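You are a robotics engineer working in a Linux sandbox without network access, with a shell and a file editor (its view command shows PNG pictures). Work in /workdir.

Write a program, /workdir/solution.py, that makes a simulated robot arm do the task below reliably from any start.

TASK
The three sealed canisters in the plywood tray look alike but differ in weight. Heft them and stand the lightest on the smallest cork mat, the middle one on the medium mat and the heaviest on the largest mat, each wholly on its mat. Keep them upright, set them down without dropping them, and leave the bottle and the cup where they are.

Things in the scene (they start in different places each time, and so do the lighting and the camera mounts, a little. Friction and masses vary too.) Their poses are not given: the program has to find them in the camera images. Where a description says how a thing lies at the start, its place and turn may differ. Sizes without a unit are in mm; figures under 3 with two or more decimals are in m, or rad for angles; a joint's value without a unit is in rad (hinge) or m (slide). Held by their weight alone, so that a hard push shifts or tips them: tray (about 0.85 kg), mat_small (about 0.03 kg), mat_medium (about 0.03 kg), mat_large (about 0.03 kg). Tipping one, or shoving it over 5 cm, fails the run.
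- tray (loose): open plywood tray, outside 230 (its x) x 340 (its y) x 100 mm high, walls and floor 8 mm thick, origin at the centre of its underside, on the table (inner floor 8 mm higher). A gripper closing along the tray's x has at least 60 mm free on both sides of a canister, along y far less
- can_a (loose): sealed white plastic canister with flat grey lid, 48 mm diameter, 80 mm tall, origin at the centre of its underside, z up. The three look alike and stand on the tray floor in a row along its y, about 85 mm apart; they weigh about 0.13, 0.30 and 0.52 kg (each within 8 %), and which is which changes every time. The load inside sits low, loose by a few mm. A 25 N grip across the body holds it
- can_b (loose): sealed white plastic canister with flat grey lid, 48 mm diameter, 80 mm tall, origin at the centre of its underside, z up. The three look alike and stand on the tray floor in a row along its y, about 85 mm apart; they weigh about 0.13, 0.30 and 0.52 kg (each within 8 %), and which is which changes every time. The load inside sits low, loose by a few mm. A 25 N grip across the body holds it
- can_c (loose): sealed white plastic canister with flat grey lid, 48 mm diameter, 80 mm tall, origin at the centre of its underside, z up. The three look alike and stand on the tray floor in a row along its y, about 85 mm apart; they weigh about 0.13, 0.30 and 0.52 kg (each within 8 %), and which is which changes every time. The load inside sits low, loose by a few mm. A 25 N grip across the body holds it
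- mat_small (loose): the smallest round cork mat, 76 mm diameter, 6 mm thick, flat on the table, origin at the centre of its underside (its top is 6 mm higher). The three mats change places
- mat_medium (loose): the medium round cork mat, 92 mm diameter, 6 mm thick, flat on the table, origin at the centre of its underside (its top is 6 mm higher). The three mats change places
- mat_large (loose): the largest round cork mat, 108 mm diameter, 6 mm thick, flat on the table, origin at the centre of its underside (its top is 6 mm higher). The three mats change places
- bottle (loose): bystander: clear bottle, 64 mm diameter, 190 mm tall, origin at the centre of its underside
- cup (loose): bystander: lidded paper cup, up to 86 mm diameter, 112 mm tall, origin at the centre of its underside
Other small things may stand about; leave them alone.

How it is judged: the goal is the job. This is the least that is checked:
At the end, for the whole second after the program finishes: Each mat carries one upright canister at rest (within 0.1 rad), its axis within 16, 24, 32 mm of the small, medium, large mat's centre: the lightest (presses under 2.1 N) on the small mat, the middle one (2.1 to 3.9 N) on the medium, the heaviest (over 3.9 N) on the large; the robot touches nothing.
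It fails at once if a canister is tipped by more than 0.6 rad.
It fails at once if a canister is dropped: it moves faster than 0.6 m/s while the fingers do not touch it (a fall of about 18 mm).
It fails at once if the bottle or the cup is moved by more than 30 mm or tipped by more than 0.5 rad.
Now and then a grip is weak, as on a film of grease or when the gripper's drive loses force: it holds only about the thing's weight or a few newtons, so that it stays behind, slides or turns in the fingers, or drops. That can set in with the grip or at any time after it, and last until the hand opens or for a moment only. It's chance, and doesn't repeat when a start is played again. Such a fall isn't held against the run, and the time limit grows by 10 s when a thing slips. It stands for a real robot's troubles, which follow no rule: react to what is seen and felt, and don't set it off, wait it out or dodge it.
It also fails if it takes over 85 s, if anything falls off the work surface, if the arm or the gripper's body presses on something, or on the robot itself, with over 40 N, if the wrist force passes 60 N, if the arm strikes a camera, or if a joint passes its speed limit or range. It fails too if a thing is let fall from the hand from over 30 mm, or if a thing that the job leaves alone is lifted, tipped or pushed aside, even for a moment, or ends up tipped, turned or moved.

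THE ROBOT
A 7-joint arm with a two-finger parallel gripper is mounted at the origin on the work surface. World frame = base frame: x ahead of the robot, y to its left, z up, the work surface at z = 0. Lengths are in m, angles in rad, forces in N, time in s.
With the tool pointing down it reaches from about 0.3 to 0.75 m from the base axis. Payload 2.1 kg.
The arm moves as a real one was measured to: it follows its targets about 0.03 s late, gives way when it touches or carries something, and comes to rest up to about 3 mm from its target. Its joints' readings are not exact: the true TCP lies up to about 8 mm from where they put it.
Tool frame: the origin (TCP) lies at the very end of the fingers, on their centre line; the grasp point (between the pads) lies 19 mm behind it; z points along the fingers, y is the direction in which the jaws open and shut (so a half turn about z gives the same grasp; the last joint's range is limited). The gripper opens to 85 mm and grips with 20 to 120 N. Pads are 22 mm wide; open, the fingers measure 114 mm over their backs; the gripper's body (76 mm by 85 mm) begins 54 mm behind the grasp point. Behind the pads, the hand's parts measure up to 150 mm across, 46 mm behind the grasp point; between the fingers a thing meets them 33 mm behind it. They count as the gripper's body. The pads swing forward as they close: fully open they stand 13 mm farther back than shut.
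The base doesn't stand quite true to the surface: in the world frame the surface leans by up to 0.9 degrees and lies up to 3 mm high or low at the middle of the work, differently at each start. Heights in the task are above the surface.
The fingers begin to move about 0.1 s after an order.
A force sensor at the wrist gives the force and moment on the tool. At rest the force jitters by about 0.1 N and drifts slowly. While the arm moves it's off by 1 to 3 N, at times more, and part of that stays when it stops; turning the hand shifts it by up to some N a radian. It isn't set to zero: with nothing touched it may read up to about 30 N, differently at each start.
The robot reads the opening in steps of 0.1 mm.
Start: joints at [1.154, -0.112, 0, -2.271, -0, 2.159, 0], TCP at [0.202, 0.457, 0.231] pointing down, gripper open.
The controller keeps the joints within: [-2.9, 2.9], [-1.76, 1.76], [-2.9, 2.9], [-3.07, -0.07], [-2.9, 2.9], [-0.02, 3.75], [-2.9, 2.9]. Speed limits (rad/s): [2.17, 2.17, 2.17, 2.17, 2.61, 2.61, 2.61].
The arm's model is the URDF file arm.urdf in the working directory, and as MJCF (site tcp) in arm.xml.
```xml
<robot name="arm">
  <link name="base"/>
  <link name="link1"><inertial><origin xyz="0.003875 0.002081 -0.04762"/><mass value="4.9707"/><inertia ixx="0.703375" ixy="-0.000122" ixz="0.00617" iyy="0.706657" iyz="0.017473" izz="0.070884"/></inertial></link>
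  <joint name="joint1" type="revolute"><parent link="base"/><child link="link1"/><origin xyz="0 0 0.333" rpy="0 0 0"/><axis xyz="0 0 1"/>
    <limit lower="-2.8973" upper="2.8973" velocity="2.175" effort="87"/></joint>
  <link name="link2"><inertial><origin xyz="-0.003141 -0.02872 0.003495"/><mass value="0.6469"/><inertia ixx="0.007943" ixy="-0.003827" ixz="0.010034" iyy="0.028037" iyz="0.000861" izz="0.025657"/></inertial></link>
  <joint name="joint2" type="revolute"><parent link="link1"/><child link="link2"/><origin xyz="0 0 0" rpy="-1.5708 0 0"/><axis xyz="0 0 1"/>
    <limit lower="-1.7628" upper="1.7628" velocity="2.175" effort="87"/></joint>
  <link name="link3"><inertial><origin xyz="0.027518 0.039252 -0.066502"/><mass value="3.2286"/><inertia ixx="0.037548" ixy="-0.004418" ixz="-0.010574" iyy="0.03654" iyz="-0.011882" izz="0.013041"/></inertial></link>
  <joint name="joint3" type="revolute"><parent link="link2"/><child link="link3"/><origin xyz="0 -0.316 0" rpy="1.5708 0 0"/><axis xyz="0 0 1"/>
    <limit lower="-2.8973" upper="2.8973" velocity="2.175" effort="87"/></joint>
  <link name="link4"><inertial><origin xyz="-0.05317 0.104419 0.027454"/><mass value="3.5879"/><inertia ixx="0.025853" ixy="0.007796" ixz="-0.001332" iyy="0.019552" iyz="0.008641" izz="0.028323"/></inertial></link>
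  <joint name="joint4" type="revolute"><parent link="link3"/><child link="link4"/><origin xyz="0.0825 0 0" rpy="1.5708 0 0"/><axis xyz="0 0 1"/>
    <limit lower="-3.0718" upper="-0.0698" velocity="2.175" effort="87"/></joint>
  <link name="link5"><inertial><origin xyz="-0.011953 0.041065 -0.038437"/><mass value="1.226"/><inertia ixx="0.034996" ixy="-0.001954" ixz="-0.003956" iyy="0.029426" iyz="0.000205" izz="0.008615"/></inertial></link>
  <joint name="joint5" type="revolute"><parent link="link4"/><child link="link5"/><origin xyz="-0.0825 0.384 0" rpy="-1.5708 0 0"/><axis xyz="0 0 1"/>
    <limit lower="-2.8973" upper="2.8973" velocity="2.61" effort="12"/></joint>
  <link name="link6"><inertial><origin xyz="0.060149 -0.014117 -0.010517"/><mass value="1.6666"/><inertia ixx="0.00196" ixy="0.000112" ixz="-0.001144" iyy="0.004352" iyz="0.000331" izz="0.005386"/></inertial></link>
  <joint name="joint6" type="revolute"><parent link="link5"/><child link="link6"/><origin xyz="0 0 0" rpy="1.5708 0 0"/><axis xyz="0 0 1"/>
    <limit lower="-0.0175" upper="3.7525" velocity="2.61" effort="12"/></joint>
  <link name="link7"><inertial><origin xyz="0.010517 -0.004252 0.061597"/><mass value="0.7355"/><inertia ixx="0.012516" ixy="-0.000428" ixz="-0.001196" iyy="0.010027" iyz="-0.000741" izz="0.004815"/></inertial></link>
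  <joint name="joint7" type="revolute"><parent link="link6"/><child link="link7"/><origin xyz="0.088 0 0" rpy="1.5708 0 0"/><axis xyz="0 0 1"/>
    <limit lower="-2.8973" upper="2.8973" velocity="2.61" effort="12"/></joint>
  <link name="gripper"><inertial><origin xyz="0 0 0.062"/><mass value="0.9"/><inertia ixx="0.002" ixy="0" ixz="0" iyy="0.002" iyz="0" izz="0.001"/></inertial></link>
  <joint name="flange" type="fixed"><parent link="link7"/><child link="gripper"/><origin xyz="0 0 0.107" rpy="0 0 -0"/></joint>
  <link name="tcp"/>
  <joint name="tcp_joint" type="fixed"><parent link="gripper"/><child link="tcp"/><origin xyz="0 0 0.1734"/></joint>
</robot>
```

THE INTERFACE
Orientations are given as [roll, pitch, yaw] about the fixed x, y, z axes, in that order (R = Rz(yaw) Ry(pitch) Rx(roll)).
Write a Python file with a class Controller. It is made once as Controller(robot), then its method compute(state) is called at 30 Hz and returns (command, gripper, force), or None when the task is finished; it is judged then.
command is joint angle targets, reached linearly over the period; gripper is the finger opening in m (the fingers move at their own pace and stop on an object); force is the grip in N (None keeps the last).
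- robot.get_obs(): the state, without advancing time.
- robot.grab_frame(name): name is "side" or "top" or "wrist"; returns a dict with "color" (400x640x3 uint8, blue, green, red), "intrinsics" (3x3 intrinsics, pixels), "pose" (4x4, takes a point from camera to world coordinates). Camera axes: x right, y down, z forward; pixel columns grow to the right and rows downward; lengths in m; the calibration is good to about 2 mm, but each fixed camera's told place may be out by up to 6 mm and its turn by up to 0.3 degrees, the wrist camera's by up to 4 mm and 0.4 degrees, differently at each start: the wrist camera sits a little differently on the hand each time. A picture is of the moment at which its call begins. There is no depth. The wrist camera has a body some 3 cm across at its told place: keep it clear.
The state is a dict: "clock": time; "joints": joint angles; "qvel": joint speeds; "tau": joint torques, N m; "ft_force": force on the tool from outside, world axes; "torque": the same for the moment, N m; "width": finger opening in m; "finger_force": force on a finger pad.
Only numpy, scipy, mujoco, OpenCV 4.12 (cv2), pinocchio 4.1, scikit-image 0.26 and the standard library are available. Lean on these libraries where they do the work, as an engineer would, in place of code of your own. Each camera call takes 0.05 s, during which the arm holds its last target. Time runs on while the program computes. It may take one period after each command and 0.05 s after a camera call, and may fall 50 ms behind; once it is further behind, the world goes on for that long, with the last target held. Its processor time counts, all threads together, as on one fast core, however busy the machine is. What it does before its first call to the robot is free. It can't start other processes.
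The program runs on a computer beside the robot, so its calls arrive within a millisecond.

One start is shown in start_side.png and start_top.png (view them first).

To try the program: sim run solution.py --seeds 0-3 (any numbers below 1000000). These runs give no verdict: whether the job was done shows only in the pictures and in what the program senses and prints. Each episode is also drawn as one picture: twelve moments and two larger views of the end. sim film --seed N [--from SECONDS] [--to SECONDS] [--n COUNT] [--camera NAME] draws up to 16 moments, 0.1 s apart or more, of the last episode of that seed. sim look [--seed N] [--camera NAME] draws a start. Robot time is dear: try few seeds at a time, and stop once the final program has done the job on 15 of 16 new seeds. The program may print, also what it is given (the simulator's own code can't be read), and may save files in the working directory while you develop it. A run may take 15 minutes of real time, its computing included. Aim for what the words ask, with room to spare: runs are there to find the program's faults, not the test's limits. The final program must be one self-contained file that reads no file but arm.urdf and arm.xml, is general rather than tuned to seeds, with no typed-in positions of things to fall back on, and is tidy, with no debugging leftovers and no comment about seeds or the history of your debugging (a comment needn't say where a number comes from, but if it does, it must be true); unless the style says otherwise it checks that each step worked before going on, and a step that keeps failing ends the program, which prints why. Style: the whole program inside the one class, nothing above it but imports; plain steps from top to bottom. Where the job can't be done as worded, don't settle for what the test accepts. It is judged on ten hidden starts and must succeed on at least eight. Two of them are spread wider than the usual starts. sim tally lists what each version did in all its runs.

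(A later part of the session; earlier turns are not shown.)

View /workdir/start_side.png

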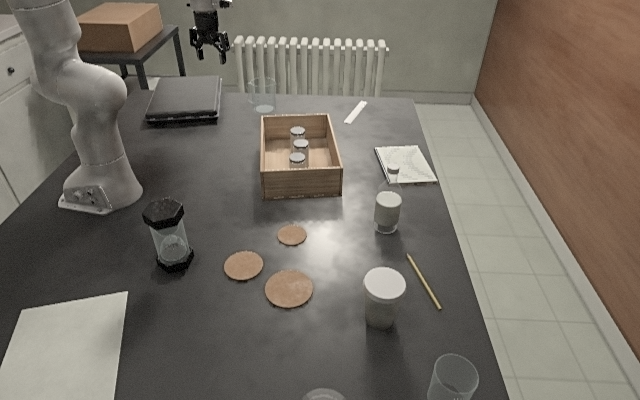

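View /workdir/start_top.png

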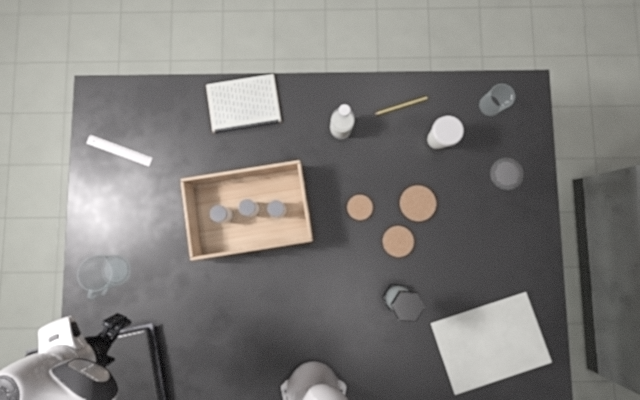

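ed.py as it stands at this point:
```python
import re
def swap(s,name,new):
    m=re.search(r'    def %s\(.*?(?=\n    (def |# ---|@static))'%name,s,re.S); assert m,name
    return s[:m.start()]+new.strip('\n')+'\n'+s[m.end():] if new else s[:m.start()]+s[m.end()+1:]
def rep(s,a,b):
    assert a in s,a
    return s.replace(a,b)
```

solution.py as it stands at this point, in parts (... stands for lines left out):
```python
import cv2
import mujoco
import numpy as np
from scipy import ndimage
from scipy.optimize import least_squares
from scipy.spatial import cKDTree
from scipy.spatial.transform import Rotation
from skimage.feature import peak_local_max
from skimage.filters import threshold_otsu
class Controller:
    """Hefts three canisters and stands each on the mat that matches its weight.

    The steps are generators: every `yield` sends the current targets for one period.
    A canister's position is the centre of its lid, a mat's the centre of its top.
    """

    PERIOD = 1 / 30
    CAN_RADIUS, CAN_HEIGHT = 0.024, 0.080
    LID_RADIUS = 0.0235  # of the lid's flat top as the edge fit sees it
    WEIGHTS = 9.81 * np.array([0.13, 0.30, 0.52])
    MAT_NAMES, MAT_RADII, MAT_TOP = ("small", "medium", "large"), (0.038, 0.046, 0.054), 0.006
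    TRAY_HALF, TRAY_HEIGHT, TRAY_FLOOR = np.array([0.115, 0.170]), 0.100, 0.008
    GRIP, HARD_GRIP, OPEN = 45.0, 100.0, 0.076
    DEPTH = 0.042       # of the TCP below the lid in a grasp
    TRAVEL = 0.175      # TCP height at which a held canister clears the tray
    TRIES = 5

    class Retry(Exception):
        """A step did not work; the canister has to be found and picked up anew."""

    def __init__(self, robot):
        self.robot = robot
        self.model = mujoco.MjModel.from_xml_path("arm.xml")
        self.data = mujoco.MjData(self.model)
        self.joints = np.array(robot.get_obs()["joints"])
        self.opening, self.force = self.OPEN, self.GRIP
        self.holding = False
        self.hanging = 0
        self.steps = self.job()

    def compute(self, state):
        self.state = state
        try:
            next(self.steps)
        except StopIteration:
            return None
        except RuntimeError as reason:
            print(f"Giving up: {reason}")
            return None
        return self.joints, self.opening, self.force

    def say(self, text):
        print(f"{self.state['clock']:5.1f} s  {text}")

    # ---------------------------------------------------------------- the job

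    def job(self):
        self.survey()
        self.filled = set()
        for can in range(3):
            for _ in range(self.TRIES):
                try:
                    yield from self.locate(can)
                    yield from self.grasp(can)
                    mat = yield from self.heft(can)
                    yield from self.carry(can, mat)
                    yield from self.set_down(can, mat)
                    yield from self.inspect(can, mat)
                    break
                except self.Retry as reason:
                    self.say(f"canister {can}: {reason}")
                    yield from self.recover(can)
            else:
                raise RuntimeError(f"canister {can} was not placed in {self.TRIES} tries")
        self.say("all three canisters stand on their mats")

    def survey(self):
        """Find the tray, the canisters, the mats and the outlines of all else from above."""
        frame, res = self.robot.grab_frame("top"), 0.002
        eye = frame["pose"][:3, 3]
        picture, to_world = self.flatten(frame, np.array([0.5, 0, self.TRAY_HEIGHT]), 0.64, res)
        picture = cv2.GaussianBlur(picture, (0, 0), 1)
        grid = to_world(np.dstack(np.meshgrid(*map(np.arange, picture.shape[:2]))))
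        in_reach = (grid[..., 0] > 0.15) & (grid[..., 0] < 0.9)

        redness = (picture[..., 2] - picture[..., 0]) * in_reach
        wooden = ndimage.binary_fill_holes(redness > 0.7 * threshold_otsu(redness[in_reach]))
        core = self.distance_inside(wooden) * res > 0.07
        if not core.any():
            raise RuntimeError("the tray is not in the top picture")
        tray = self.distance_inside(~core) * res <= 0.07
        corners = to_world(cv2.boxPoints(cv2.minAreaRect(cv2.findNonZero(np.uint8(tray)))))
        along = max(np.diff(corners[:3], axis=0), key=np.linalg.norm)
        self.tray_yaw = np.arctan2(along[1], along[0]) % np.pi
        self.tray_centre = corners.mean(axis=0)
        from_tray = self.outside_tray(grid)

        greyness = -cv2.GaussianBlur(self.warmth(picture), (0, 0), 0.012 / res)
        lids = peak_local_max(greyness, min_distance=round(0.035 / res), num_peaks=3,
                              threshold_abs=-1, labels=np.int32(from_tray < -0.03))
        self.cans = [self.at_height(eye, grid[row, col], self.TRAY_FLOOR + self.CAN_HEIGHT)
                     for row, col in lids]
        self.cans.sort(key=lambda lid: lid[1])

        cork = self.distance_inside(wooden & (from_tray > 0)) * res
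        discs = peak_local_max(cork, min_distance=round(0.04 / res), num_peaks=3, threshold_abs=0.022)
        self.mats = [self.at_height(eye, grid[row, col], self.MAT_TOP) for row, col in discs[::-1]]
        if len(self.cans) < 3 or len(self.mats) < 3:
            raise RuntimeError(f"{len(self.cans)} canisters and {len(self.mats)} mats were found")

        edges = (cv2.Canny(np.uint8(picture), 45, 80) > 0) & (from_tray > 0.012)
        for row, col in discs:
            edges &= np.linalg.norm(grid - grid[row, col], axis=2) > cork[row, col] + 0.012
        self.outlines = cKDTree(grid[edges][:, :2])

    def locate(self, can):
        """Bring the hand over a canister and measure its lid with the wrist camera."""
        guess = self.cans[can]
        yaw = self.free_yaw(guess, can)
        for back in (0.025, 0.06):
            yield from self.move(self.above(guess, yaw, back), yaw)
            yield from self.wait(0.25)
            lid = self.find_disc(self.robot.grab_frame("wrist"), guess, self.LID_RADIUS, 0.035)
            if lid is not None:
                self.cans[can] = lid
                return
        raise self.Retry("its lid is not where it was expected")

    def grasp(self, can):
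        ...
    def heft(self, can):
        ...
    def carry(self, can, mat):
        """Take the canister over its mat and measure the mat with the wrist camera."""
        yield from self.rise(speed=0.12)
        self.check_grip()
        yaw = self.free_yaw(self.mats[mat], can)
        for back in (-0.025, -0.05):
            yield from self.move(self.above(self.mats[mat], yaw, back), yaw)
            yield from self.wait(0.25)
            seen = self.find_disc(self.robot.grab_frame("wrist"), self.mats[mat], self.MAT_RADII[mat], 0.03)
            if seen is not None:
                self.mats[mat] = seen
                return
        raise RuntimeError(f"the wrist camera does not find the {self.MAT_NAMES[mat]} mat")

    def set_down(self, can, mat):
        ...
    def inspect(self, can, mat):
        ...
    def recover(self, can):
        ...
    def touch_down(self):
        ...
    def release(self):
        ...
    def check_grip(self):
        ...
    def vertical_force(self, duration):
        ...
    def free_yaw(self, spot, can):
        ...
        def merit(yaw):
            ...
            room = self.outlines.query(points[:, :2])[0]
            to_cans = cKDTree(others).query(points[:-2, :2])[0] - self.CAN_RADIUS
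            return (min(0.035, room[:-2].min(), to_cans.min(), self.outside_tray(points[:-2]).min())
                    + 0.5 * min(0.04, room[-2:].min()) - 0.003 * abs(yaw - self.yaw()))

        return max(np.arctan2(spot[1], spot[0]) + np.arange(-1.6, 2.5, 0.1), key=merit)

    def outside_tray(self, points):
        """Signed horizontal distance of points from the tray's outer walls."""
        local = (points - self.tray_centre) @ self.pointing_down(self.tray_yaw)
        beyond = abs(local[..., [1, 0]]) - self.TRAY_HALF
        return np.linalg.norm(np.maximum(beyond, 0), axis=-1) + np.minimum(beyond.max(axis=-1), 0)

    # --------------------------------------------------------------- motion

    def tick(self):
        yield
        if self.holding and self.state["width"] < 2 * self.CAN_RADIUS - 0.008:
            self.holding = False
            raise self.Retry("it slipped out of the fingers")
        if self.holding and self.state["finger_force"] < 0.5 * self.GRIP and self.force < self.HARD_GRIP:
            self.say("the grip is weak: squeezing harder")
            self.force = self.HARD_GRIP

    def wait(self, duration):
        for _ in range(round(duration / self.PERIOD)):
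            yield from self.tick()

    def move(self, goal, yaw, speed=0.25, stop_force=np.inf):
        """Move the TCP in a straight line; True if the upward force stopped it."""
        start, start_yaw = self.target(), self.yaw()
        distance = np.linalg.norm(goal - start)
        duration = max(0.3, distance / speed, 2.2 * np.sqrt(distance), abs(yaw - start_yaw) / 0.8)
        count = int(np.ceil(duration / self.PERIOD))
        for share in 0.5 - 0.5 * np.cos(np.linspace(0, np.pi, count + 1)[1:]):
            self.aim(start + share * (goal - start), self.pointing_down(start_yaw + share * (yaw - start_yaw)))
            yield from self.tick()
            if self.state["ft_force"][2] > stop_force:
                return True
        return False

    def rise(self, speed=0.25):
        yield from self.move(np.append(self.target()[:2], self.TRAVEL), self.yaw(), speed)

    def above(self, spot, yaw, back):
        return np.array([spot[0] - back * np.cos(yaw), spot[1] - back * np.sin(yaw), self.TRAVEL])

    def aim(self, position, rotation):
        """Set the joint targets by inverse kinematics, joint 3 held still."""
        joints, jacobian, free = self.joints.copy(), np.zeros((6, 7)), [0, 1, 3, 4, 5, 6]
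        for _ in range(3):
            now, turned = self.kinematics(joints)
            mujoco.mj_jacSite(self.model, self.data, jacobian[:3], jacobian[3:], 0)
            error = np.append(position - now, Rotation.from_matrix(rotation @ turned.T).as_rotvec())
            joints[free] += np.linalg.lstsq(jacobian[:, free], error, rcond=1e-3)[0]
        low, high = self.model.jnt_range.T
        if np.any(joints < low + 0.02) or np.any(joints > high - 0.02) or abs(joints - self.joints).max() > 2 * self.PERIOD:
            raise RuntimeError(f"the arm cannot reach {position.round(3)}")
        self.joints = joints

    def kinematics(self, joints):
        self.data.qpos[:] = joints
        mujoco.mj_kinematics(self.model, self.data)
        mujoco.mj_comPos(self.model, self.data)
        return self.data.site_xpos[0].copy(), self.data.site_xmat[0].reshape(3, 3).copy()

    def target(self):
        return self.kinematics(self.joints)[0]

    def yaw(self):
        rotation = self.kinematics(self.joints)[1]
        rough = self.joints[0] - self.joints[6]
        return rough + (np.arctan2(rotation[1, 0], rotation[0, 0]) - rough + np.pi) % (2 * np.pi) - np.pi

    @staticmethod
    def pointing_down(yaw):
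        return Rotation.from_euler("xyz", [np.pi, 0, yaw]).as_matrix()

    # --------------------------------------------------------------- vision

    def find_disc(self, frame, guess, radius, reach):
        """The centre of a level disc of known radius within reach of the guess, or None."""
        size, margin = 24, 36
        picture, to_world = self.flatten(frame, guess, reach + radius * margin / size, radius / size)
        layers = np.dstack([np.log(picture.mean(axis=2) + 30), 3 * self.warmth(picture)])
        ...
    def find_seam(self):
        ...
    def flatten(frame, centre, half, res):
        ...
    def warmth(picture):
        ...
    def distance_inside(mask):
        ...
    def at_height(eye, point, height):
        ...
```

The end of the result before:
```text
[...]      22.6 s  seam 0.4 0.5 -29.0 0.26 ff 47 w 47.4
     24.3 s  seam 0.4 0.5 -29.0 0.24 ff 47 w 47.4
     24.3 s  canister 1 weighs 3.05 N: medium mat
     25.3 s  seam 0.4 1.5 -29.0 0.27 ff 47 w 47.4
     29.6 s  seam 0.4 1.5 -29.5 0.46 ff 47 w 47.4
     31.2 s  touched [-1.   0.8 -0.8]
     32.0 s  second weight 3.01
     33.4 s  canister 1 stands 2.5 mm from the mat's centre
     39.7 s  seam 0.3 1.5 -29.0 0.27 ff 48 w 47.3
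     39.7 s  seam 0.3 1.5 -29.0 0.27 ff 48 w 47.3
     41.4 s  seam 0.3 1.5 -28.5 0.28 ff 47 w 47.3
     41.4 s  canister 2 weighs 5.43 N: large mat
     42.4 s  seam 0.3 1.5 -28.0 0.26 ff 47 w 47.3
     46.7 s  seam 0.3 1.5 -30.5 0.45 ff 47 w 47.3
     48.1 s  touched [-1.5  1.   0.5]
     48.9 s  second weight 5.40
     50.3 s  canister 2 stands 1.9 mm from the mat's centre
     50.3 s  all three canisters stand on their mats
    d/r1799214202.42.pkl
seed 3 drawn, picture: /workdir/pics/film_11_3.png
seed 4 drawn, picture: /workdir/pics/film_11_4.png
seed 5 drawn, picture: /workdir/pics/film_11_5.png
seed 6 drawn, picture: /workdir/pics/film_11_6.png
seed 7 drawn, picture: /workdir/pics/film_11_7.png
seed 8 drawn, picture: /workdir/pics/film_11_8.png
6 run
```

```bash
cd /workdir; cp solution.py v2.py; cat > e2.py <<'E'
from ed import *
s=open('solution.py').read()
head=s[:s.index('    PERIOD =')]
vision=s[s.index('    # --------------------------------------------------------------- vision'):]
survey=s[s.index('    def survey'):s.index('    def locate')]
kin=s[s.index('    def kinematics'):s.index('    # --------------------------------------------------------------- vision')]
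tray=s[s.index('    def outside_tray'):s.index('    # --------------------------------------------------------------- motion')]
s=head+'''    PERIOD = 1 / 30
    CAN_RADIUS, CAN_HEIGHT = 0.024, 0.080
    LID_RADIUS = 0.0235     # as the edge fit sees it
    WEIGHTS = 9.81 * np.array([0.13, 0.30, 0.52])
    MAT_NAMES, MAT_RADII, MAT_TOP = ("small", "medium", "large"), (0.038, 0.046, 0.054), 0.006
    TRAY_HALF, TRAY_HEIGHT, TRAY_WALL = np.array([0.115, 0.170]), 0.100, 0.008
    GRIP, SAFE_GRIP, OPEN = 45.0, 25.0, 0.076
    DEPTH = 0.042           # of the TCP below the lid in a grasp
    TRAVEL = 0.175          # TCP height at which a held canister clears the tray
    TRIES = 5

    class Retry(Exception):
        """A step did not work; the canister has to be found and picked up anew."""

    def __init__(self, robot):
        self.robot = robot
        self.model = mujoco.MjModel.from_xml_path("arm.xml")
        self.data = mujoco.MjData(self.model)
        self.joints = np.array(robot.get_obs()["joints"])
        self.opening = self.OPEN
        self.held = None
        self.filled = set()
        self.steps = self.job()

    def compute(self, state):
        self.state = state
        try:
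            next(self.steps)
        except StopIteration:
            return None
        except RuntimeError as reason:
            self.say(f"giving up: {reason}")
            return None
        return self.joints, self.opening, self.GRIP

    def say(self, text):
        print(f"{self.state['clock']:5.1f} s  {text}")

    # -------------------------------------------------------------- the job

    def job(self):
        self.survey()
        yield from self.align()
        for can in range(3):
            for _ in range(self.TRIES):
                try:
                    yield from self.locate(can)
                    yield from self.grasp(can)
                    mat = yield from self.heft(can)
                    yield from self.carry(can, mat)
                    yield from self.set_down(can, mat)
                    yield from self.inspect(can, mat)
                    break
                except self.Retry as reason:
                    self.say(f"canister {can}: {reason}")
                    yield from self.recover(can)
            else:
                raise RuntimeError(f"canister {can} was not placed in {self.TRIES} tries")
        self.say("all three canisters stand on their mats")

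'''+survey.replace('TRAY_FLOOR','TRAY_WALL')+'''    def align(self):
        """Shift the survey by the difference between the two cameras' views of one lid."""
        surveyed = self.cans[0]
        yield from self.locate(0)
        shift = self.cans[0] - surveyed
        self.cans[1:] = [lid + shift for lid in self.cans[1:]]
        self.mats = [mat + shift for mat in self.mats]
        self.tray_centre = self.tray_centre + shift
        self.outlines = cKDTree(self.outlines.data + shift[:2])

    def locate(self, can):
        """Bring the hand over a canister and measure its lid; search if it is not there."""
        if (yield from self.measure_lid(can)):
            return
        self.say(f"canister {can} is not where it was expected: searching")
        height = self.cans[can][2]
        for spot in [self.cans[can], *np.linspace(np.mean(self.mats, axis=0), self.tray_centre, 3)]:
            yield from self.travel(spot, self.yaw(), self.TRAVEL + 0.08)
            frame = self.robot.grab_frame("wrist")
            for lid in self.find_discs(frame, np.append(spot[:2], height), self.LID_RADIUS, 0.15, count=6):
                if self.others(can).query(lid[:2])[0] > 0.035 and self.outlines.query(lid[:2])[0] > 0.012:
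                    self.cans[can] = lid
                    if (yield from self.measure_lid(can)):
                        return
        raise RuntimeError(f"canister {can} is not seen standing anywhere; it may have fallen over")

    def grasp(self, can):
        """Go down round the canister, tare the force sensor and close the fingers."""
        lid, yaw = self.cans[can], self.yaw()
        yield from self.move(lid + [0, 0, 0.025], yaw)
        free = yield from self.vertical_force(0.2)
        if (yield from self.move(lid - [0, 0, self.DEPTH], yaw, speed=0.06, stop_force=free + 6)):
            raise self.Retry("the hand met something on its way down")
        yield from self.wait(0.2)
        self.tare = yield from self.vertical_force(0.5)
        self.opening = 0.0
        yield from self.wait(0.7)
        if abs(self.state["width"] - 2 * self.CAN_RADIUS) > 0.005:
            raise self.Retry(f"the fingers closed to {1000 * self.state['width']:.0f} mm")
        if self.state["finger_force"] < self.SAFE_GRIP:
            raise self.Retry(f"the pads press with only {self.state['finger_force']:.0f} N")
        position, rotation = self.kinematics(self.state["joints"])
        self.held = can
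        self.landing = position[2]                  # TCP height at which the canister stands
        self.seat = rotation.T @ (lid - position)   # the lid in the tool frame
        self.seat[1], self.seam = self.find_seam()

    def heft(self, can):
        """Lift the canister just clear, weigh it and return the mat it belongs on."""
        yield from self.move(self.target() + [0, 0, 0.012], self.yaw(), speed=0.015)
        yield from self.wait(0.2)
        self.weight = self.tare - (yield from self.vertical_force(0.6))
        self.check_grip()
        mat = self.mat_for(self.weight)
        if mat is None or mat in self.filled:
            raise self.Retry(f"{self.weight:.2f} N fits none of the canisters still to be placed")
        self.say(f"canister {can} weighs {self.weight:.2f} N: {self.MAT_NAMES[mat]} mat")
        return mat

    def carry(self, can, mat):
        """Take the canister over its mat and measure the mat, looking past the canister."""
        yield from self.rise(speed=0.12)
        self.check_grip()
        yaw = self.free_yaw(self.mats[mat], can)
        ahead = self.pointing_down(yaw)[:, 0]
        for past, height in ((0.02, self.TRAVEL), (0.04, self.TRAVEL + 0.07)):
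            yield from self.travel(self.mats[mat] + past * ahead, yaw, height)
            seen = self.find_discs(self.robot.grab_frame("wrist"), self.mats[mat], self.MAT_RADII[mat], 0.035)
            if seen:
                self.mats[mat] = seen[0]
                return
        raise RuntimeError(f"the wrist camera does not find the {self.MAT_NAMES[mat]} mat")

    def set_down(self, can, mat):
        """Lower the canister on to the mat and let go, which weighs it a second time."""
        self.cans[can] = self.mats[mat] + [0, 0, self.CAN_HEIGHT]
        standing = self.cans[can] - self.pointing_down(self.yaw()) @ self.seat
        self.landing = standing[2]
        yield from self.move(np.append(standing[:2], self.TRAVEL), self.yaw())
        hanging = yield from self.touch_down()
        yield from self.release()
        self.weight = (self.weight + (yield from self.vertical_force(0.3)) - hanging) / 2
        yield from self.rise()

    def inspect(self, can, mat):
        """Check that the canister stands wholly on the mat, and that the mat is the right one."""
        yield from self.wait(0.2)
        seen = self.find_discs(self.robot.grab_frame("wrist"), self.cans[can], self.LID_RADIUS, 0.03)
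        if not seen:
            raise self.Retry("it is not seen standing on its mat")
        self.cans[can] = seen[0]
        offset = np.linalg.norm((seen[0] - self.mats[mat])[:2])
        if offset > self.MAT_RADII[mat] - self.CAN_RADIUS - 0.005:
            raise self.Retry(f"it stands {1000 * offset:.0f} mm off the mat's centre")
        if self.mat_for(self.weight) != mat:
            raise self.Retry("its second weighing does not bear out the first")
        self.filled.add(mat)
        self.say(f"canister {can} ({self.weight:.2f} N) stands {1000 * offset:.1f} mm from the mat's centre")

    def recover(self, can):
        """Put down whatever is still held and get the hand clear."""
        if self.held is not None:
            try:
                yield from self.touch_down()
            except self.Retry as reason:
                self.say(f"canister {can}: {reason}")
        yield from self.release()
        yield from self.rise()

    # ------------------------------------------------------------ hand work

    def measure_lid(self, can):
        """Look at the canister's expected place from above; True if its lid is there."""
        yield from self.travel(self.cans[can], self.free_yaw(self.cans[can], can), self.TRAVEL)
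        seen = self.find_discs(self.robot.grab_frame("wrist"), self.cans[can], self.LID_RADIUS, 0.035)
        if not seen or self.others(can).query(seen[0][:2])[0] < 0.035:
            return False
        self.cans[can] = seen[0]
        return True

    def touch_down(self):
        """Lower the held canister until what is below carries it; return the force while it hung."""
        if self.target()[2] > self.landing + 0.055:
            yield from self.move(np.append(self.target()[:2], self.landing + 0.045), self.yaw(), speed=0.12)
        yield from self.wait(0.2)
        hanging = yield from self.vertical_force(0.3)
        expected = self.landing + max(0, self.find_seam()[1] - self.seam)
        goal, yaw = self.target(), self.yaw()
        while self.state["ft_force"][2] < hanging + 2.0:
            if goal[2] < self.landing - 0.012:
                self.say("no touch was felt: the canister must have slid down already")
                break
            goal[2] -= self.PERIOD * np.clip(2.5 * (goal[2] - expected), 0.012, 0.04)
            yield from self.step_to(goal, yaw)
        return hanging

    def release(self):
        self.held = None
        self.opening = self.OPEN
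        for _ in range(4):
            yield from self.wait(0.45)
            if self.state["width"] > self.OPEN - 0.008:
                return
        raise RuntimeError("the fingers do not open")

    def check_grip(self):
        if self.state["finger_force"] < self.SAFE_GRIP:
            raise self.Retry(f"the pads press with only {self.state['finger_force']:.0f} N")
        slide = self.find_seam()[1] - self.seam
        if abs(slide) > 0.004:
            raise self.Retry(f"it slid {1000 * slide:.0f} mm in the fingers")

    def vertical_force(self, duration):
        readings = []
        for _ in range(round(duration / self.PERIOD)):
            yield from self.tick()
            readings.append(self.state["ft_force"][2])
        return np.mean(readings)

    def mat_for(self, weight):
        """The mat for a measured weight, or None if the weight is not clearly one of the three."""
        fits = abs(self.WEIGHTS - weight) < 0.08 * self.WEIGHTS + 0.45
        return int(fits.argmax()) if fits.any() else None

    # ------------------------------------------------------------ clearance

    def free_yaw(self, spot, can):
        """The hand's yaw that leaves room round a canister standing at the spot."""
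        hand = np.array([[x, y, 0] for x in (-0.02, 0.02) for y in (-0.075, -0.04, 0.04, 0.075)])
        camera = np.array([[-0.05, 0, 0], [-0.09, 0, 0]])
        others, in_tray = self.others(can), self.outside_tray(spot) < 0

        def hand_room(yaw):
            points = spot + hand @ self.pointing_down(yaw).T
            to_walls = -self.outside_tray(points) - self.TRAY_WALL if in_tray else self.outside_tray(points)
            return min(to_walls.min(), self.outlines.query(points[:, :2])[0].min(),
                       others.query(points[:, :2])[0].min() - self.CAN_RADIUS)

        def merit(yaw):
            camera_room = self.outlines.query((spot + camera @ self.pointing_down(yaw).T)[:, :2])[0].min()
            return min(0.035, hand_room(yaw)) + 0.5 * min(0.04, camera_room) - 0.003 * abs(yaw - self.yaw())

        bearing = np.arctan2(spot[1], spot[0])
        if in_tray and hand_room(self.tray_yaw) > -0.008:
            return bearing - 0.6 + (self.tray_yaw - bearing + 0.6) % np.pi
        return max(bearing + np.arange(-1.6, 2.5, 0.1), key=merit)

    def others(self, can):
        return cKDTree(np.delete(self.cans, can, axis=0)[:, :2])

'''+tray+'''    # --------------------------------------------------------------- motion

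    def travel(self, spot, yaw, height):
        """Go over a spot and settle, swinging in toward the base if that avoids things on the way."""
        start, goal = self.target(), np.append(spot[:2], height)
        distance = np.linalg.norm(goal - start)
        if distance < 0.01 and abs(yaw - self.yaw()) < 0.05:
            return
        inward = -(start + goal) * [1, 1, 0] / np.linalg.norm((start + goal)[:2])
        shares = np.linspace(0, 1, 20)[:, None]

        def crowding(swing):
            path = start + shares * (goal - start) + swing * inward * np.sin(np.pi * shares)
            return np.sum(np.maximum(0, 0.09 - self.outlines.query(path[:, :2])[0]) ** 2) + 0.01 * swing

        swing = min(distance * np.array([0, 0.05, 0.1, 0.15]), key=crowding)
        yield from self.move(goal, yaw, bow=swing * inward)
        yield from self.wait(0.25)

    def rise(self, speed=0.25):
        yield from self.move(np.append(self.target()[:2], self.TRAVEL), self.yaw(), speed)

    def move(self, goal, yaw, speed=0.25, stop_force=np.inf, bow=0.0):
        """Move the TCP smoothly to the goal; True if the upward force stopped it."""
        start, start_yaw = self.target(), self.yaw()
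        distance = np.linalg.norm(goal - start)
        duration = max(0.3, distance / speed, 2.2 * np.sqrt(distance), abs(yaw - start_yaw) / 0.9)
        count = int(np.ceil(duration / self.PERIOD))
        for share in 0.5 - 0.5 * np.cos(np.linspace(0, np.pi, count + 1)[1:]):
            yield from self.step_to(start + share * (goal - start) + bow * np.sin(np.pi * share),
                                    start_yaw + share * (yaw - start_yaw))
            if self.state["ft_force"][2] > stop_force:
                return True
        return False

    def step_to(self, position, yaw):
        """Go to a nearby downward pose by inverse kinematics, joint 3 held still."""
        joints, jacobian, free = self.joints.copy(), np.zeros((6, 7)), [0, 1, 3, 4, 5, 6]
        rotation = self.pointing_down(yaw)
        for _ in range(3):
            now, turned = self.kinematics(joints)
            mujoco.mj_jacSite(self.model, self.data, jacobian[:3], jacobian[3:], 0)
            error = np.append(position - now, Rotation.from_matrix(rotation @ turned.T).as_rotvec())
            joints[free] += np.linalg.lstsq(jacobian[:, free], error, rcond=1e-3)[0]
        low, high = self.model.jnt_range.T
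        if np.linalg.norm(error) > 0.002 or np.any(joints < low + 0.02) or np.any(joints > high - 0.02):
            raise RuntimeError(f"the arm cannot reach {position.round(3)}")
        periods = 1 + int(abs(joints - self.joints).max() / (1.8 * self.PERIOD))
        for between in np.linspace(self.joints, joints, periods + 1)[1:]:
            self.joints = between
            yield from self.tick()

    def wait(self, duration):
        for _ in range(round(duration / self.PERIOD)):
            yield from self.tick()

    def tick(self):
        """Let one period pass, watching that a held canister is still between the fingers."""
        yield
        if self.held is not None and self.state["width"] < 2 * self.CAN_RADIUS - 0.008:
            self.cans[self.held] = np.append(self.target()[:2], self.cans[self.held][2])
            self.held = None
            raise self.Retry("it slipped out of the fingers")

'''+kin+vision
s=swap(s,'find_disc','''
    def find_discs(self, frame, guess, radius, reach, count=1):
        """Centres of level discs of known radius near the guess, the clearest first."""
        size, margin = 24, 36
        picture, to_world = self.flatten(frame, guess, reach + radius * margin / size, radius / size)
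        layers = np.dstack([np.log(picture.mean(axis=2) + 30), 3 * self.warmth(picture)])
        gy, gx = np.gradient(cv2.GaussianBlur(layers, (0, 0), 0.9), axis=(0, 1))

        # Vote for rings of edges that face their centre and enclose an even area.
        xx, xy, yy = (gx * gx).sum(2), (gx * gy).sum(2), (gy * gy).sum(2)
        norm = xx + yy + 0.015 ** 2
        v, u = np.mgrid[-30:31, -30:31]
        span, angle = np.hypot(u, v), np.arctan2(v, u)
        sizes = size + np.arange(-3, 3.1, 1.5)
        rings = [np.exp(-0.5 * (span - each) ** 2) for each in sizes]
        votes = np.array([cv2.filter2D((xx - yy) / norm, -1, ring * np.cos(2 * angle) / ring.sum())
                          + cv2.filter2D(2 * xy / norm, -1, ring * np.sin(2 * angle) / ring.sum())
                          for ring in rings])
        votes -= 0.5 * cv2.filter2D((xx + yy) / norm, -1, (span < 18) / np.sum(span < 18))

        # The fitted circle's size gives the disc's distance, and so its height.
        eye, discs = frame["pose"][:3, 3], []
        for row, col in peak_local_max(votes.max(axis=0), min_distance=10, threshold_abs=0.25,
                                       exclude_border=margin, num_peaks=count):
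            circle = self.fit_circle(gx, gy, np.array([col, row, sizes[votes[:, row, col].argmax()]]))
            if circle is not None:
                discs.append(eye + (to_world(circle[:2]) - eye) * size / circle[2])
        return [disc for disc in discs if abs(disc[2] - guess[2]) < 0.025]

    @staticmethod
    def fit_circle(gx, gy, circle):
        """Refine a circle (column, row, radius) on the first clear edge along each ray, or None."""
        turn = np.linspace(0, 2 * np.pi, 72, endpoint=False)
        rays = np.column_stack([np.cos(turn), np.sin(turn)])[:, None]
        for width in (4.0, 2.5):
            spots = np.float32(circle[:2] + rays * (circle[2] + np.arange(-width, width, 0.1))[:, None])
            slope = np.linalg.norm(cv2.remap(gx, spots, None, cv2.INTER_CUBIC) * rays[..., :1]
                                   + cv2.remap(gy, spots, None, cv2.INTER_CUBIC) * rays[..., 1:], axis=2)
            peaks = ((slope == ndimage.maximum_filter1d(slope, 15, axis=1))
                     & (slope > np.maximum(0.012, 0.35 * slope.max(axis=1, keepdims=True))))
            peaks[:, [0, -1]] = False
            edge = spots[np.arange(len(turn)), peaks.argmax(axis=1)][peaks.any(axis=1)]
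            if len(edge) < 20:
                return None
            fit = least_squares(lambda c: np.linalg.norm(edge - c[:2], axis=1) - c[2], circle,
                                loss="cauchy", f_scale=0.3)
            circle = fit.x
        return circle if np.sum(abs(fit.fun) < 0.6) >= 0.5 * len(turn) else None
''')
s=re.sub(r'        self.say\(f"seam .*\n','',s)
open('solution.py','w').write(s)
t=open('tail.py').read()
t=t.replace('find_disc(','find_discs(')
open('tail.py','w').write(t)
E
python3 e2.py
cat > v.py <<'E'
import pickle,glob,cv2,numpy as np,time
from solution import Controller
n=bad=0;dz=[]
for fn in sorted(glob.glob('d/r*.pkl')):
    log,fr,fits=pickle.load(open(fn,'rb'))
    class R:
        def get_obs(s): return log[0][1]
    c=Controller(R())
    for t,i,g,r,a,o,d in fits:
        if a[0]!=0.012:
            x=c.find_discs(fr[i][1],g,r,.035);n+=1
            if not x or np.linalg.norm(x[0]-o)>.001: print(fn,t,x,o)
            dz.append((o[2]-g[2],np.linalg.norm((o-g)[:2]),d[3],d[4]))
print(n,np.min(dz,0),np.max(dz,0))
E
python3 v.py
cat solution.py tail.py > dev.py
cat dev.py - > drop.py <<'E'
_D=Controller
class Controller(_D):
    "fault injection: open the fingers once in mid-carry"
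    done=False;t0=None
    def carry(s,can,mat):
        if not s.done and can==1:
            s.a=s.target()[1];s.b=s.mats[mat][1];s.f=np.random.default_rng().uniform(.1,.95);s.t0=-1
        yield from super().carry(can,mat)
    def compute(s,st):
        o=super().compute(st)
        if s.t0==-1 and (s.target()[1]-s.a)/(s.b-s.a)>s.f:
            s.t0=st['clock'];s.done=True;print('inject',s.t0,s.f,s.target()*1000)
        if o and s.done and st['clock']<s.t0+.25: return o[0],.051,o[2]
        return o
E
sim run drop.py --seeds 11-14
```

```text
82 [-1.02826755e-02  1.04852797e-04  5.83333333e-01  4.84039962e-01] [0.01043246 0.02030113 1.         0.93556821]
seed 11: ran (31.59 s, 0.26 s of it while the program computed)
  peaks (forces smoothed over 0.04 s; joint_speed as a share of its limit): {'wrist_N': 6.5, 'joint_speed': 0.43}
  printed:
      8.1 s  canister 0 weighs 2.81 N: medium mat
     16.0 s  canister 0 (2.99 N) stands 0.7 mm from the mat's centre
     22.8 s  canister 1 weighs 1.36 N: small mat
    inject 24.5583 0.5410353059741805 [508.3 -51.5 175. ]
     25.0 s  canister 1: it slipped out of the fingers
     25.8 s  canister 1 is not where it was expected: searching
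     30.2 s  giving up: canister 1 is not seen standing anywhere; it may have fallen over
    d/r1799214385.88.pkl
seed 12: ran (32.75 s, 0.35 s of it while the program computed)
  peaks (forces smoothed over 0.04 s; joint_speed as a share of its limit): {'wrist_N': 7.44, 'joint_speed': 0.68}
  printed:
      6.9 s  canister 0 weighs 0.88 N: small mat
     15.1 s  canister 0 (1.02 N) stands 2.8 mm from the mat's centre
     22.8 s  canister 1 weighs 3.17 N: medium mat
    inject 25.0167 0.4547739405995396 [473.8  35.9 175. ]
     25.5 s  canister 1: it slipped out of the fingers
     26.2 s  canister 1 is not where it was expected: searching
     31.3 s  giving up: canister 1 is not seen standing anywhere; it may have fallen over
    d/r1799214384.76.pkl
seed 13: ran (32.39 s, 0.26 s of it while the program computed)
  peaks (forces smoothed over 0.04 s; joint_speed as a share of its limit): {'wrist_N': 6.91, 'joint_speed': 0.44}
  printed:
      7.4 s  canister 0 weighs 1.53 N: small mat
     15.6 s  canister 0 (1.47 N) stands 1.2 mm from the mat's centre
     23.2 s  canister 1 weighs 2.78 N: medium mat
    inject 24.8417 0.36480096447152566 [553.  57. 175.]
     25.3 s  canister 1: it slipped out of the fingers
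     26.1 s  canister 1 is not where it was expected: searching
     31.0 s  giving up: canister 1 is not seen standing anywhere; it may have fallen over
    d/r1799214384.86.pkl
seed 14: ran (58.56 s, 0.19 s of it while the program computed)
  peaks (forces smoothed over 0.04 s; joint_speed as a share of its limit): {'wrist_N': 7.15, 'joint_speed': 0.54}
  printed:
      8.3 s  canister 0 weighs 1.33 N: small mat
     15.6 s  canister 0 (1.38 N) stands 2.0 mm from the mat's centre
     22.1 s  canister 1 weighs 5.16 N: large mat
    inject 23.6917 0.2846887604128906 [540.7 -27.8 175. ]
     24.2 s  canister 1: it slipped out of the fingers
     25.9 s  canister 1 is not where it was expected: searching
     34.2 s  canister 1: 1.86 N fits none of the canisters still to be placed
     42.4 s  canister 1: 1.76 N fits none of the canisters still to be placed
     48.4 s  canister 1: the pads press with only 7 N
     54.7 s  canister 1: 1.50 N fits none of the canisters still to be placed
     57.3 s  giving up: canister 1 was not placed in 5 tries
    d/r1799214411.78.pkl
seed 11 drawn, picture: /workdir/pics/film_15_11.png
seed 12 drawn, picture: /workdir/pics/film_15_12.png
seed 13 drawn, picture: /workdir/pics/film_15_13.png
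seed 14 drawn, picture: /workdir/pics/film_15_14.png
4 run
```

```bash
cd /workdir; cat > v.py <<'E'
import pickle,glob,cv2,numpy as np
rows=[]
for fn,t in (('d/r1799214385.88.pkl',25),('d/r1799214384.76.pkl',25.5),('d/r1799214384.86.pkl',25.3),('d/r1799214411.78.pkl',24.2)):
    log,fr,fits=pickle.load(open(fn,'rb'))
    rows.append(np.hstack([cv2.resize(f['color'],(480,300)) for n,f,s in fr if s['clock']>t][:4]))
cv2.imwrite('a.png',np.vstack(rows))
E
python3 v.py; sim film --seed 12 --from 24.9 --to 26.4 --n 16 --camera side
```

View /workdir/a.png

```text
picture: /workdir/pics/part_0_12.png
```

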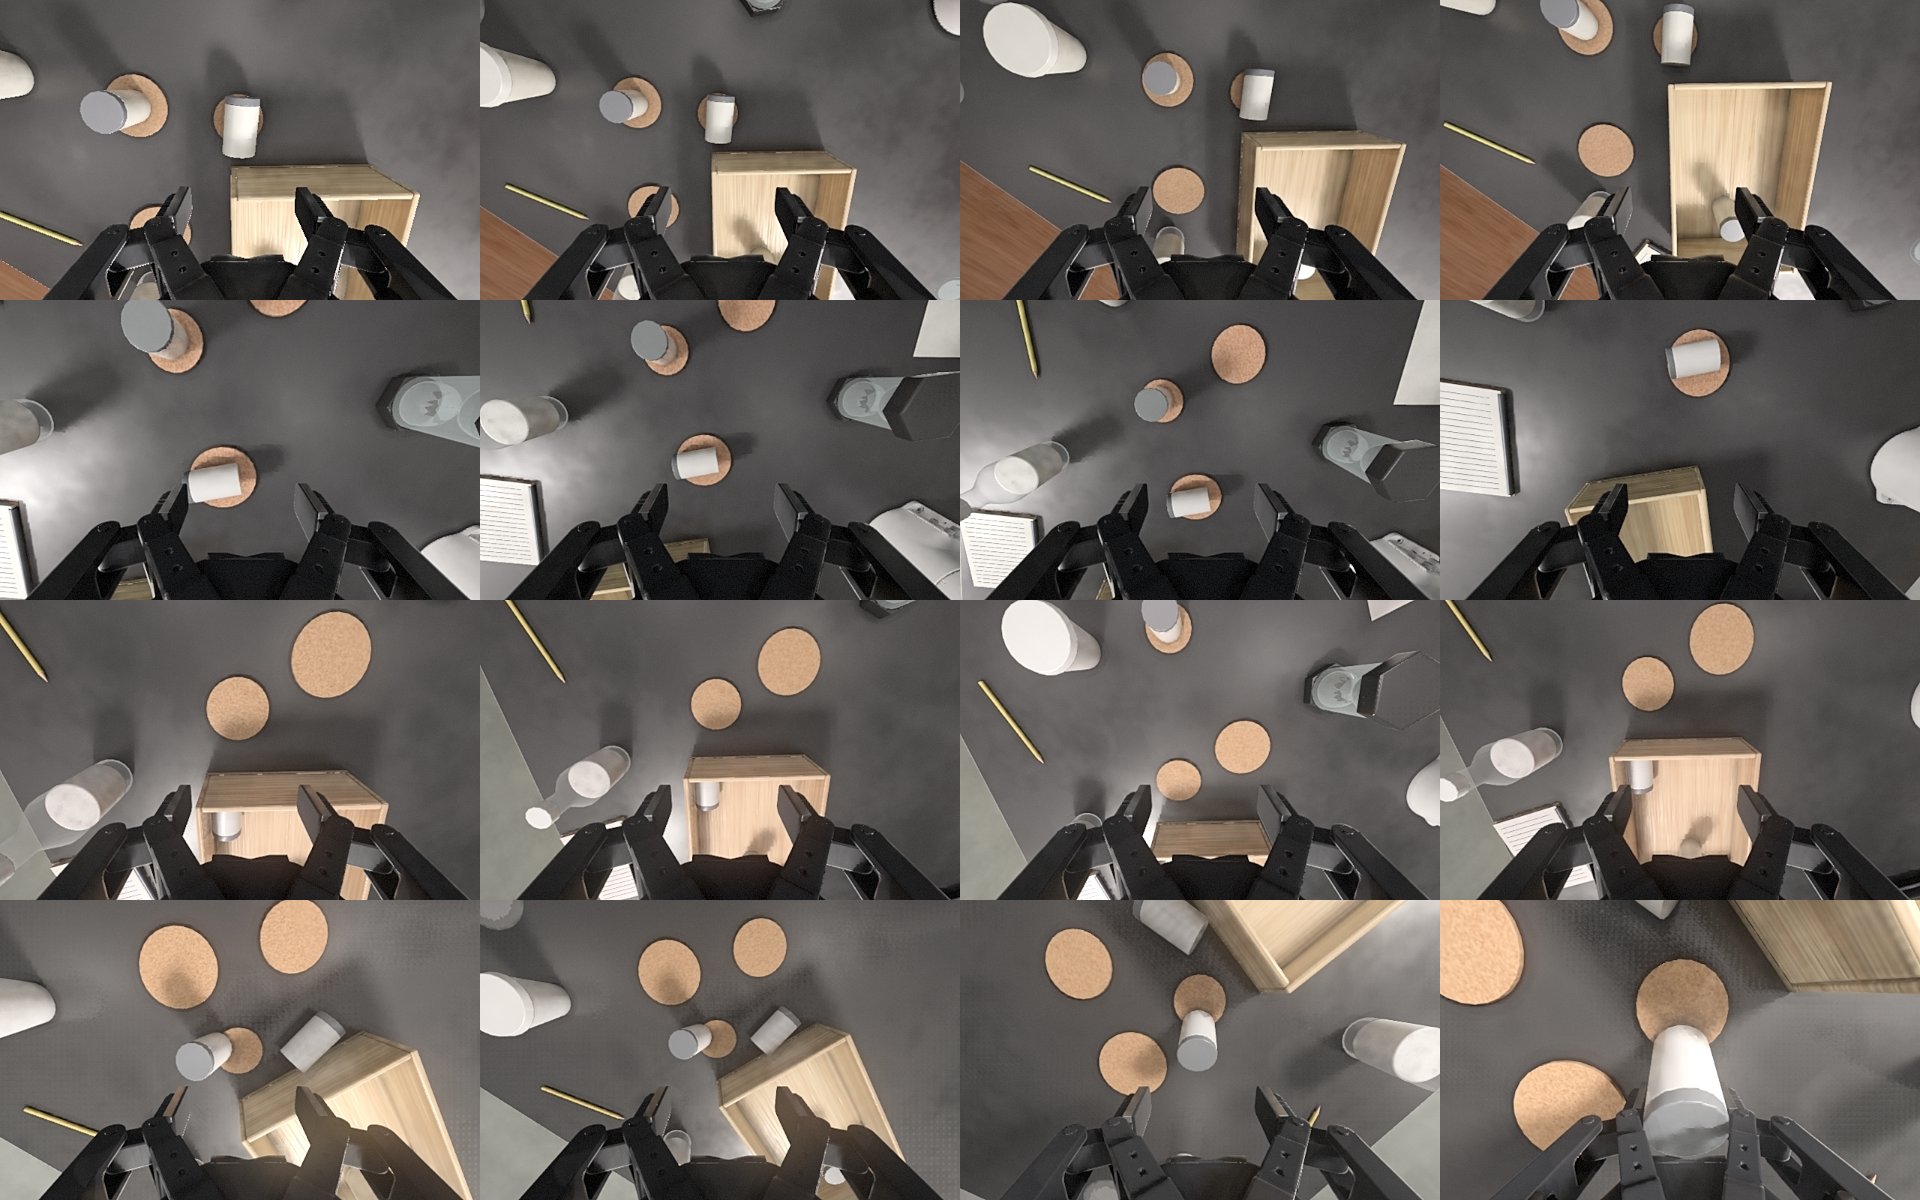

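```bash
cd /workdir; sim run dev.py --seeds 15-22; cat > ev.py <<'E'
import pickle,glob,numpy as np
N=0
for fn in sorted(glob.glob('d/r*.pkl')):
    log=pickle.load(open(fn,'rb'))[0]
    t,w,f=[np.array([l[1][k] for l in log]) for k in('clock','width','finger_force')]
    on=np.flatnonzero((w[1:]<.049)&(w[:-1]>=.049))+1
    for i in on:
        j=i+np.argmax(w[i:]>.052) if (w[i:]>.052).any() else len(w);N+=1
        x=f[i+2:j-2]
        k=np.flatnonzero(abs(x-46.5)>5)
        if len(k): print(fn,f'grip {t[i]:.1f} len {t[j-1]-t[i]:.1f} onset +{t[i+2+k[0]]-t[i]:.1f} ff',x[k[0]:k[0]+24:3].round(0),'wmin',w[i:j].min().round(4))
print(N)
E
python3 ev.py
```

```text
seed 15: ran (47.78 s, 0.1 s of it while the program computed)
  peaks (forces smoothed over 0.04 s; joint_speed as a share of its limit): {'wrist_N': 7.16, 'joint_speed': 0.5}
  printed:
      8.1 s  canister 0 weighs 5.53 N: large mat
     16.0 s  canister 0 (5.28 N) stands 1.7 mm from the mat's centre
     23.1 s  canister 1 weighs 1.12 N: small mat
     30.9 s  canister 1 (1.10 N) stands 1.6 mm from the mat's centre
     37.9 s  canister 2 weighs 2.51 N: medium mat
     46.4 s  canister 2 (2.60 N) stands 1.2 mm from the mat's centre
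     46.4 s  all three canisters stand on their mats
    d/r1799214496.96.pkl
seed 16: ran (53.48 s, 0.11 s of it while the program computed)
  peaks (forces smoothed over 0.04 s; joint_speed as a share of its limit): {'wrist_N': 7.25, 'joint_speed': 0.57}
  printed:
      6.3 s  canister 0: the pads press with only 4 N
     12.6 s  canister 0 weighs 5.56 N: large mat
     20.2 s  canister 0 (5.60 N) stands 0.3 mm from the mat's centre
     27.2 s  canister 1 weighs 1.78 N: small mat
     35.6 s  canister 1 (1.42 N) stands 2.1 mm from the mat's centre
     43.2 s  canister 2 weighs 3.09 N: medium mat
     52.1 s  canister 2 (2.86 N) stands 0.6 mm from the mat's centre
     52.1 s  all three canisters stand on their mats
    d/r1799214503.06.pkl
seed 17: ran (47.97 s, 0.12 s of it while the program computed)
  peaks (forces smoothed over 0.04 s; joint_speed as a share of its limit): {'wrist_N': 6.86, 'joint_speed': 0.43}
  printed:
      7.8 s  canister 0 weighs 1.58 N: small mat
     15.9 s  canister 0 (1.21 N) stands 1.3 mm from the mat's centre
     23.1 s  canister 1 weighs 2.88 N: medium mat
     30.7 s  canister 1 (2.83 N) stands 0.2 mm from the mat's centre
     37.6 s  canister 2 weighs 4.77 N: large mat
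     46.6 s  canister 2 (4.84 N) stands 1.2 mm from the mat's centre
     46.6 s  all three canisters stand on their mats
    d/r1799214495.56.pkl
seed 18: ran (47.27 s, 0.12 s of it while the program computed)
  peaks (forces smoothed over 0.04 s; joint_speed as a share of its limit): {'wrist_N': 7.31, 'joint_speed': 0.47}
  printed:
      7.2 s  canister 0 weighs 2.85 N: medium mat
     15.4 s  canister 0 (2.96 N) stands 3.0 mm from the mat's centre
     22.8 s  canister 1 weighs 1.42 N: small mat
     30.7 s  canister 1 (1.26 N) stands 1.7 mm from the mat's centre
     37.8 s  canister 2 weighs 4.96 N: large mat
     45.9 s  canister 2 (4.96 N) stands 1.6 mm from the mat's centre
     45.9 s  all three canisters stand on their mats
    d/r1799214497.33.pkl
seed 19: ran (49.62 s)
  peaks (forces smoothed over 0.04 s; joint_speed as a share of its limit): {'wrist_N': 7.01, 'joint_speed': 0.41}
  printed:
      7.3 s  canister 0 weighs 5.17 N: large mat
     15.7 s  canister 0 (5.07 N) stands 1.1 mm from the mat's centre
     23.5 s  canister 1 weighs 2.81 N: medium mat
     31.9 s  canister 1 (2.66 N) stands 0.9 mm from the mat's centre
     39.4 s  canister 2 weighs 1.28 N: small mat
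     48.3 s  canister 2 (1.08 N) stands 3.0 mm from the mat's centre
     48.3 s  all three canisters stand on their mats
    d/r1799214537.95.pkl
seed 20: ran (50.73 s, 0.09 s of it while the program computed)
  peaks (forces smoothed over 0.04 s; joint_speed as a share of its limit): {'wrist_N': 9.14, 'joint_speed': 0.46}
  printed:
      7.5 s  canister 0 weighs 5.46 N: large mat
     14.9 s  canister 0 (5.19 N) stands 0.8 mm from the mat's centre
     19.8 s  canister 1: the pads press with only 13 N
     26.1 s  canister 1 weighs 1.49 N: small mat
     34.2 s  canister 1 (1.30 N) stands 2.4 mm from the mat's centre
     41.6 s  canister 2 weighs 2.79 N: medium mat
     49.4 s  canister 2 (3.10 N) stands 0.2 mm from the mat's centre
     49.4 s  all three canisters stand on their mats
    d/r1799214540.83.pkl
seed 21: ran (68.06 s, 0.09 s of it while the program computed)
  peaks (forces smoothed over 0.04 s; joint_speed as a share of its limit): {'wrist_N': 6.74, 'joint_speed': 0.51}
  printed:
      7.6 s  canister 0: it slid -8 mm in the fingers
     15.3 s  canister 0 weighs 1.41 N: small mat
     22.9 s  canister 0 (1.34 N) stands 1.4 mm from the mat's centre
     29.4 s  canister 1: it slid 11 mm in the fingers
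     36.5 s  canister 1 weighs 4.89 N: large mat
     45.2 s  canister 1 (4.85 N) stands 0.7 mm from the mat's centre
     51.6 s  canister 2: the pads press with only 12 N
     57.9 s  canister 2 weighs 3.46 N: medium mat
     66.7 s  canister 2 (3.47 N) stands 3.5 mm from the mat's centre
     66.7 s  all three canisters stand on their mats
    d/r1799214556.02.pkl
seed 22: ran (52.54 s, 0.09 s of it while the program computed)
  peaks (forces smoothed over 0.04 s; joint_speed as a share of its limit): {'wrist_N': 7.34, 'joint_speed': 0.48}
  printed:
      8.0 s  canister 0 weighs 5.37 N: large mat
     16.8 s  canister 0 (5.31 N) stands 1.0 mm from the mat's centre
     24.5 s  canister 1 weighs 3.15 N: medium mat
     34.2 s  canister 1 (3.12 N) stands 5.6 mm from the mat's centre
     42.7 s  canister 2 weighs 1.43 N: small mat
     51.2 s  canister 2 (1.16 N) stands 1.3 mm from the mat's centre
     51.2 s  all three canisters stand on their mats
    d/r1799214545.76.pkl
seed 15 drawn, picture: /workdir/pics/film_23_15.png
seed 16 drawn, picture: /workdir/pics/film_23_16.png
seed 17 drawn, picture: /workdir/pics/film_23_17.png
seed 18 drawn, picture: /workdir/pics/film_23_18.png
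seed 19 drawn, picture: /workdir/pics/film_23_19.png
seed 20 drawn, picture: /workdir/pics/film_23_20.png
seed 21 drawn, picture: /workdir/pics/film_23_21.png
seed 22 drawn, picture: /workdir/pics/film_23_22.png
8 run
d/r1799213980.91.pkl grip 24.1 len 3.9 onset +0.3 ff [20.  2.  3.  3.  3.  3.  3.  3.] wmin 0.0461
d/r1799213980.91.pkl grip 43.2 len 1.3 onset +0.5 ff [19. 13. 13. 13. 13. 13. 13. 13.] wmin 0.0462
d/r1799213987.19.pkl grip 4.8 len 6.1 onset +3.9 ff [57. 58. 58. 58. 58. 58. 58. 58.] wmin 0.0459
d/r1799213987.19.pkl grip 41.6 len 7.0 onset +0.2 ff [37. 25. 21. 21. 21. 21. 21. 21.] wmin 0.046
d/r1799214171.88.pkl grip 5.0 len 2.2 onset +0.2 ff [34.  6.  3.  3.  3.  3.  3.  3.] wmin 0.0467
d/r1799214171.88.pkl grip 12.2 len 8.1 onset +1.1 ff [32. 29. 29. 29. 29. 29. 29. 29.] wmin 0.0466
d/r1799214384.76.pkl grip 20.7 len 5.1 onset +4.4 ff [0. 0. 0. 0. 0. 0.] wmin 0.0228
d/r1799214384.76.pkl grip 25.4 len 0.4 onset +0.1 ff [0. 0. 0.] wmin 0.0228
d/r1799214384.86.pkl grip 21.2 len 4.4 onset +3.8 ff [0. 0. 0. 0. 0. 0.] wmin 0.0228
d/r1799214384.86.pkl grip 25.2 len 0.4 onset +0.1 ff [0. 0. 0.] wmin 0.0228
d/r1799214385.88.pkl grip 20.8 len 4.6 onset +3.9 ff [0. 0. 0. 0. 0. 0.] wmin 0.0228
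d/r1799214385.88.pkl grip 25.0 len 0.4 onset +0.1 ff [0. 0. 0.] wmin 0.0228
d/r1799214411.78.pkl grip 20.0 len 4.5 onset +3.8 ff [0. 1. 0. 0. 0. 0.] wmin 0.0228
d/r1799214411.78.pkl grip 24.1 len 0.4 onset +0.1 ff [0. 0. 0.] wmin 0.0228
d/r1799214411.78.pkl grip 48.0 len 0.5 onset +0.2 ff [35.  7.  7.] wmin 0.0465
d/r1799214497.33.pkl grip 5.2 len 8.6 onset +1.8 ff [53. 53. 53. 53. 53. 53. 53. 53.] wmin 0.0466
d/r1799214503.06.pkl grip 5.9 len 0.5 onset +0.2 ff [33.  8.  4.] wmin 0.0469
d/r1799214540.83.pkl grip 19.4 len 0.5 onset +0.2 ff [37. 16. 13.] wmin 0.0466
d/r1799214556.02.pkl grip 27.4 len 3.0 onset +0.2 ff [39. 39. 39. 39. 38. 38. 42. 39.] wmin 0.0466
d/r1799214556.02.pkl grip 51.2 len 0.5 onset +0.3 ff [18. 12. 12.] wmin 0.0463
77
```

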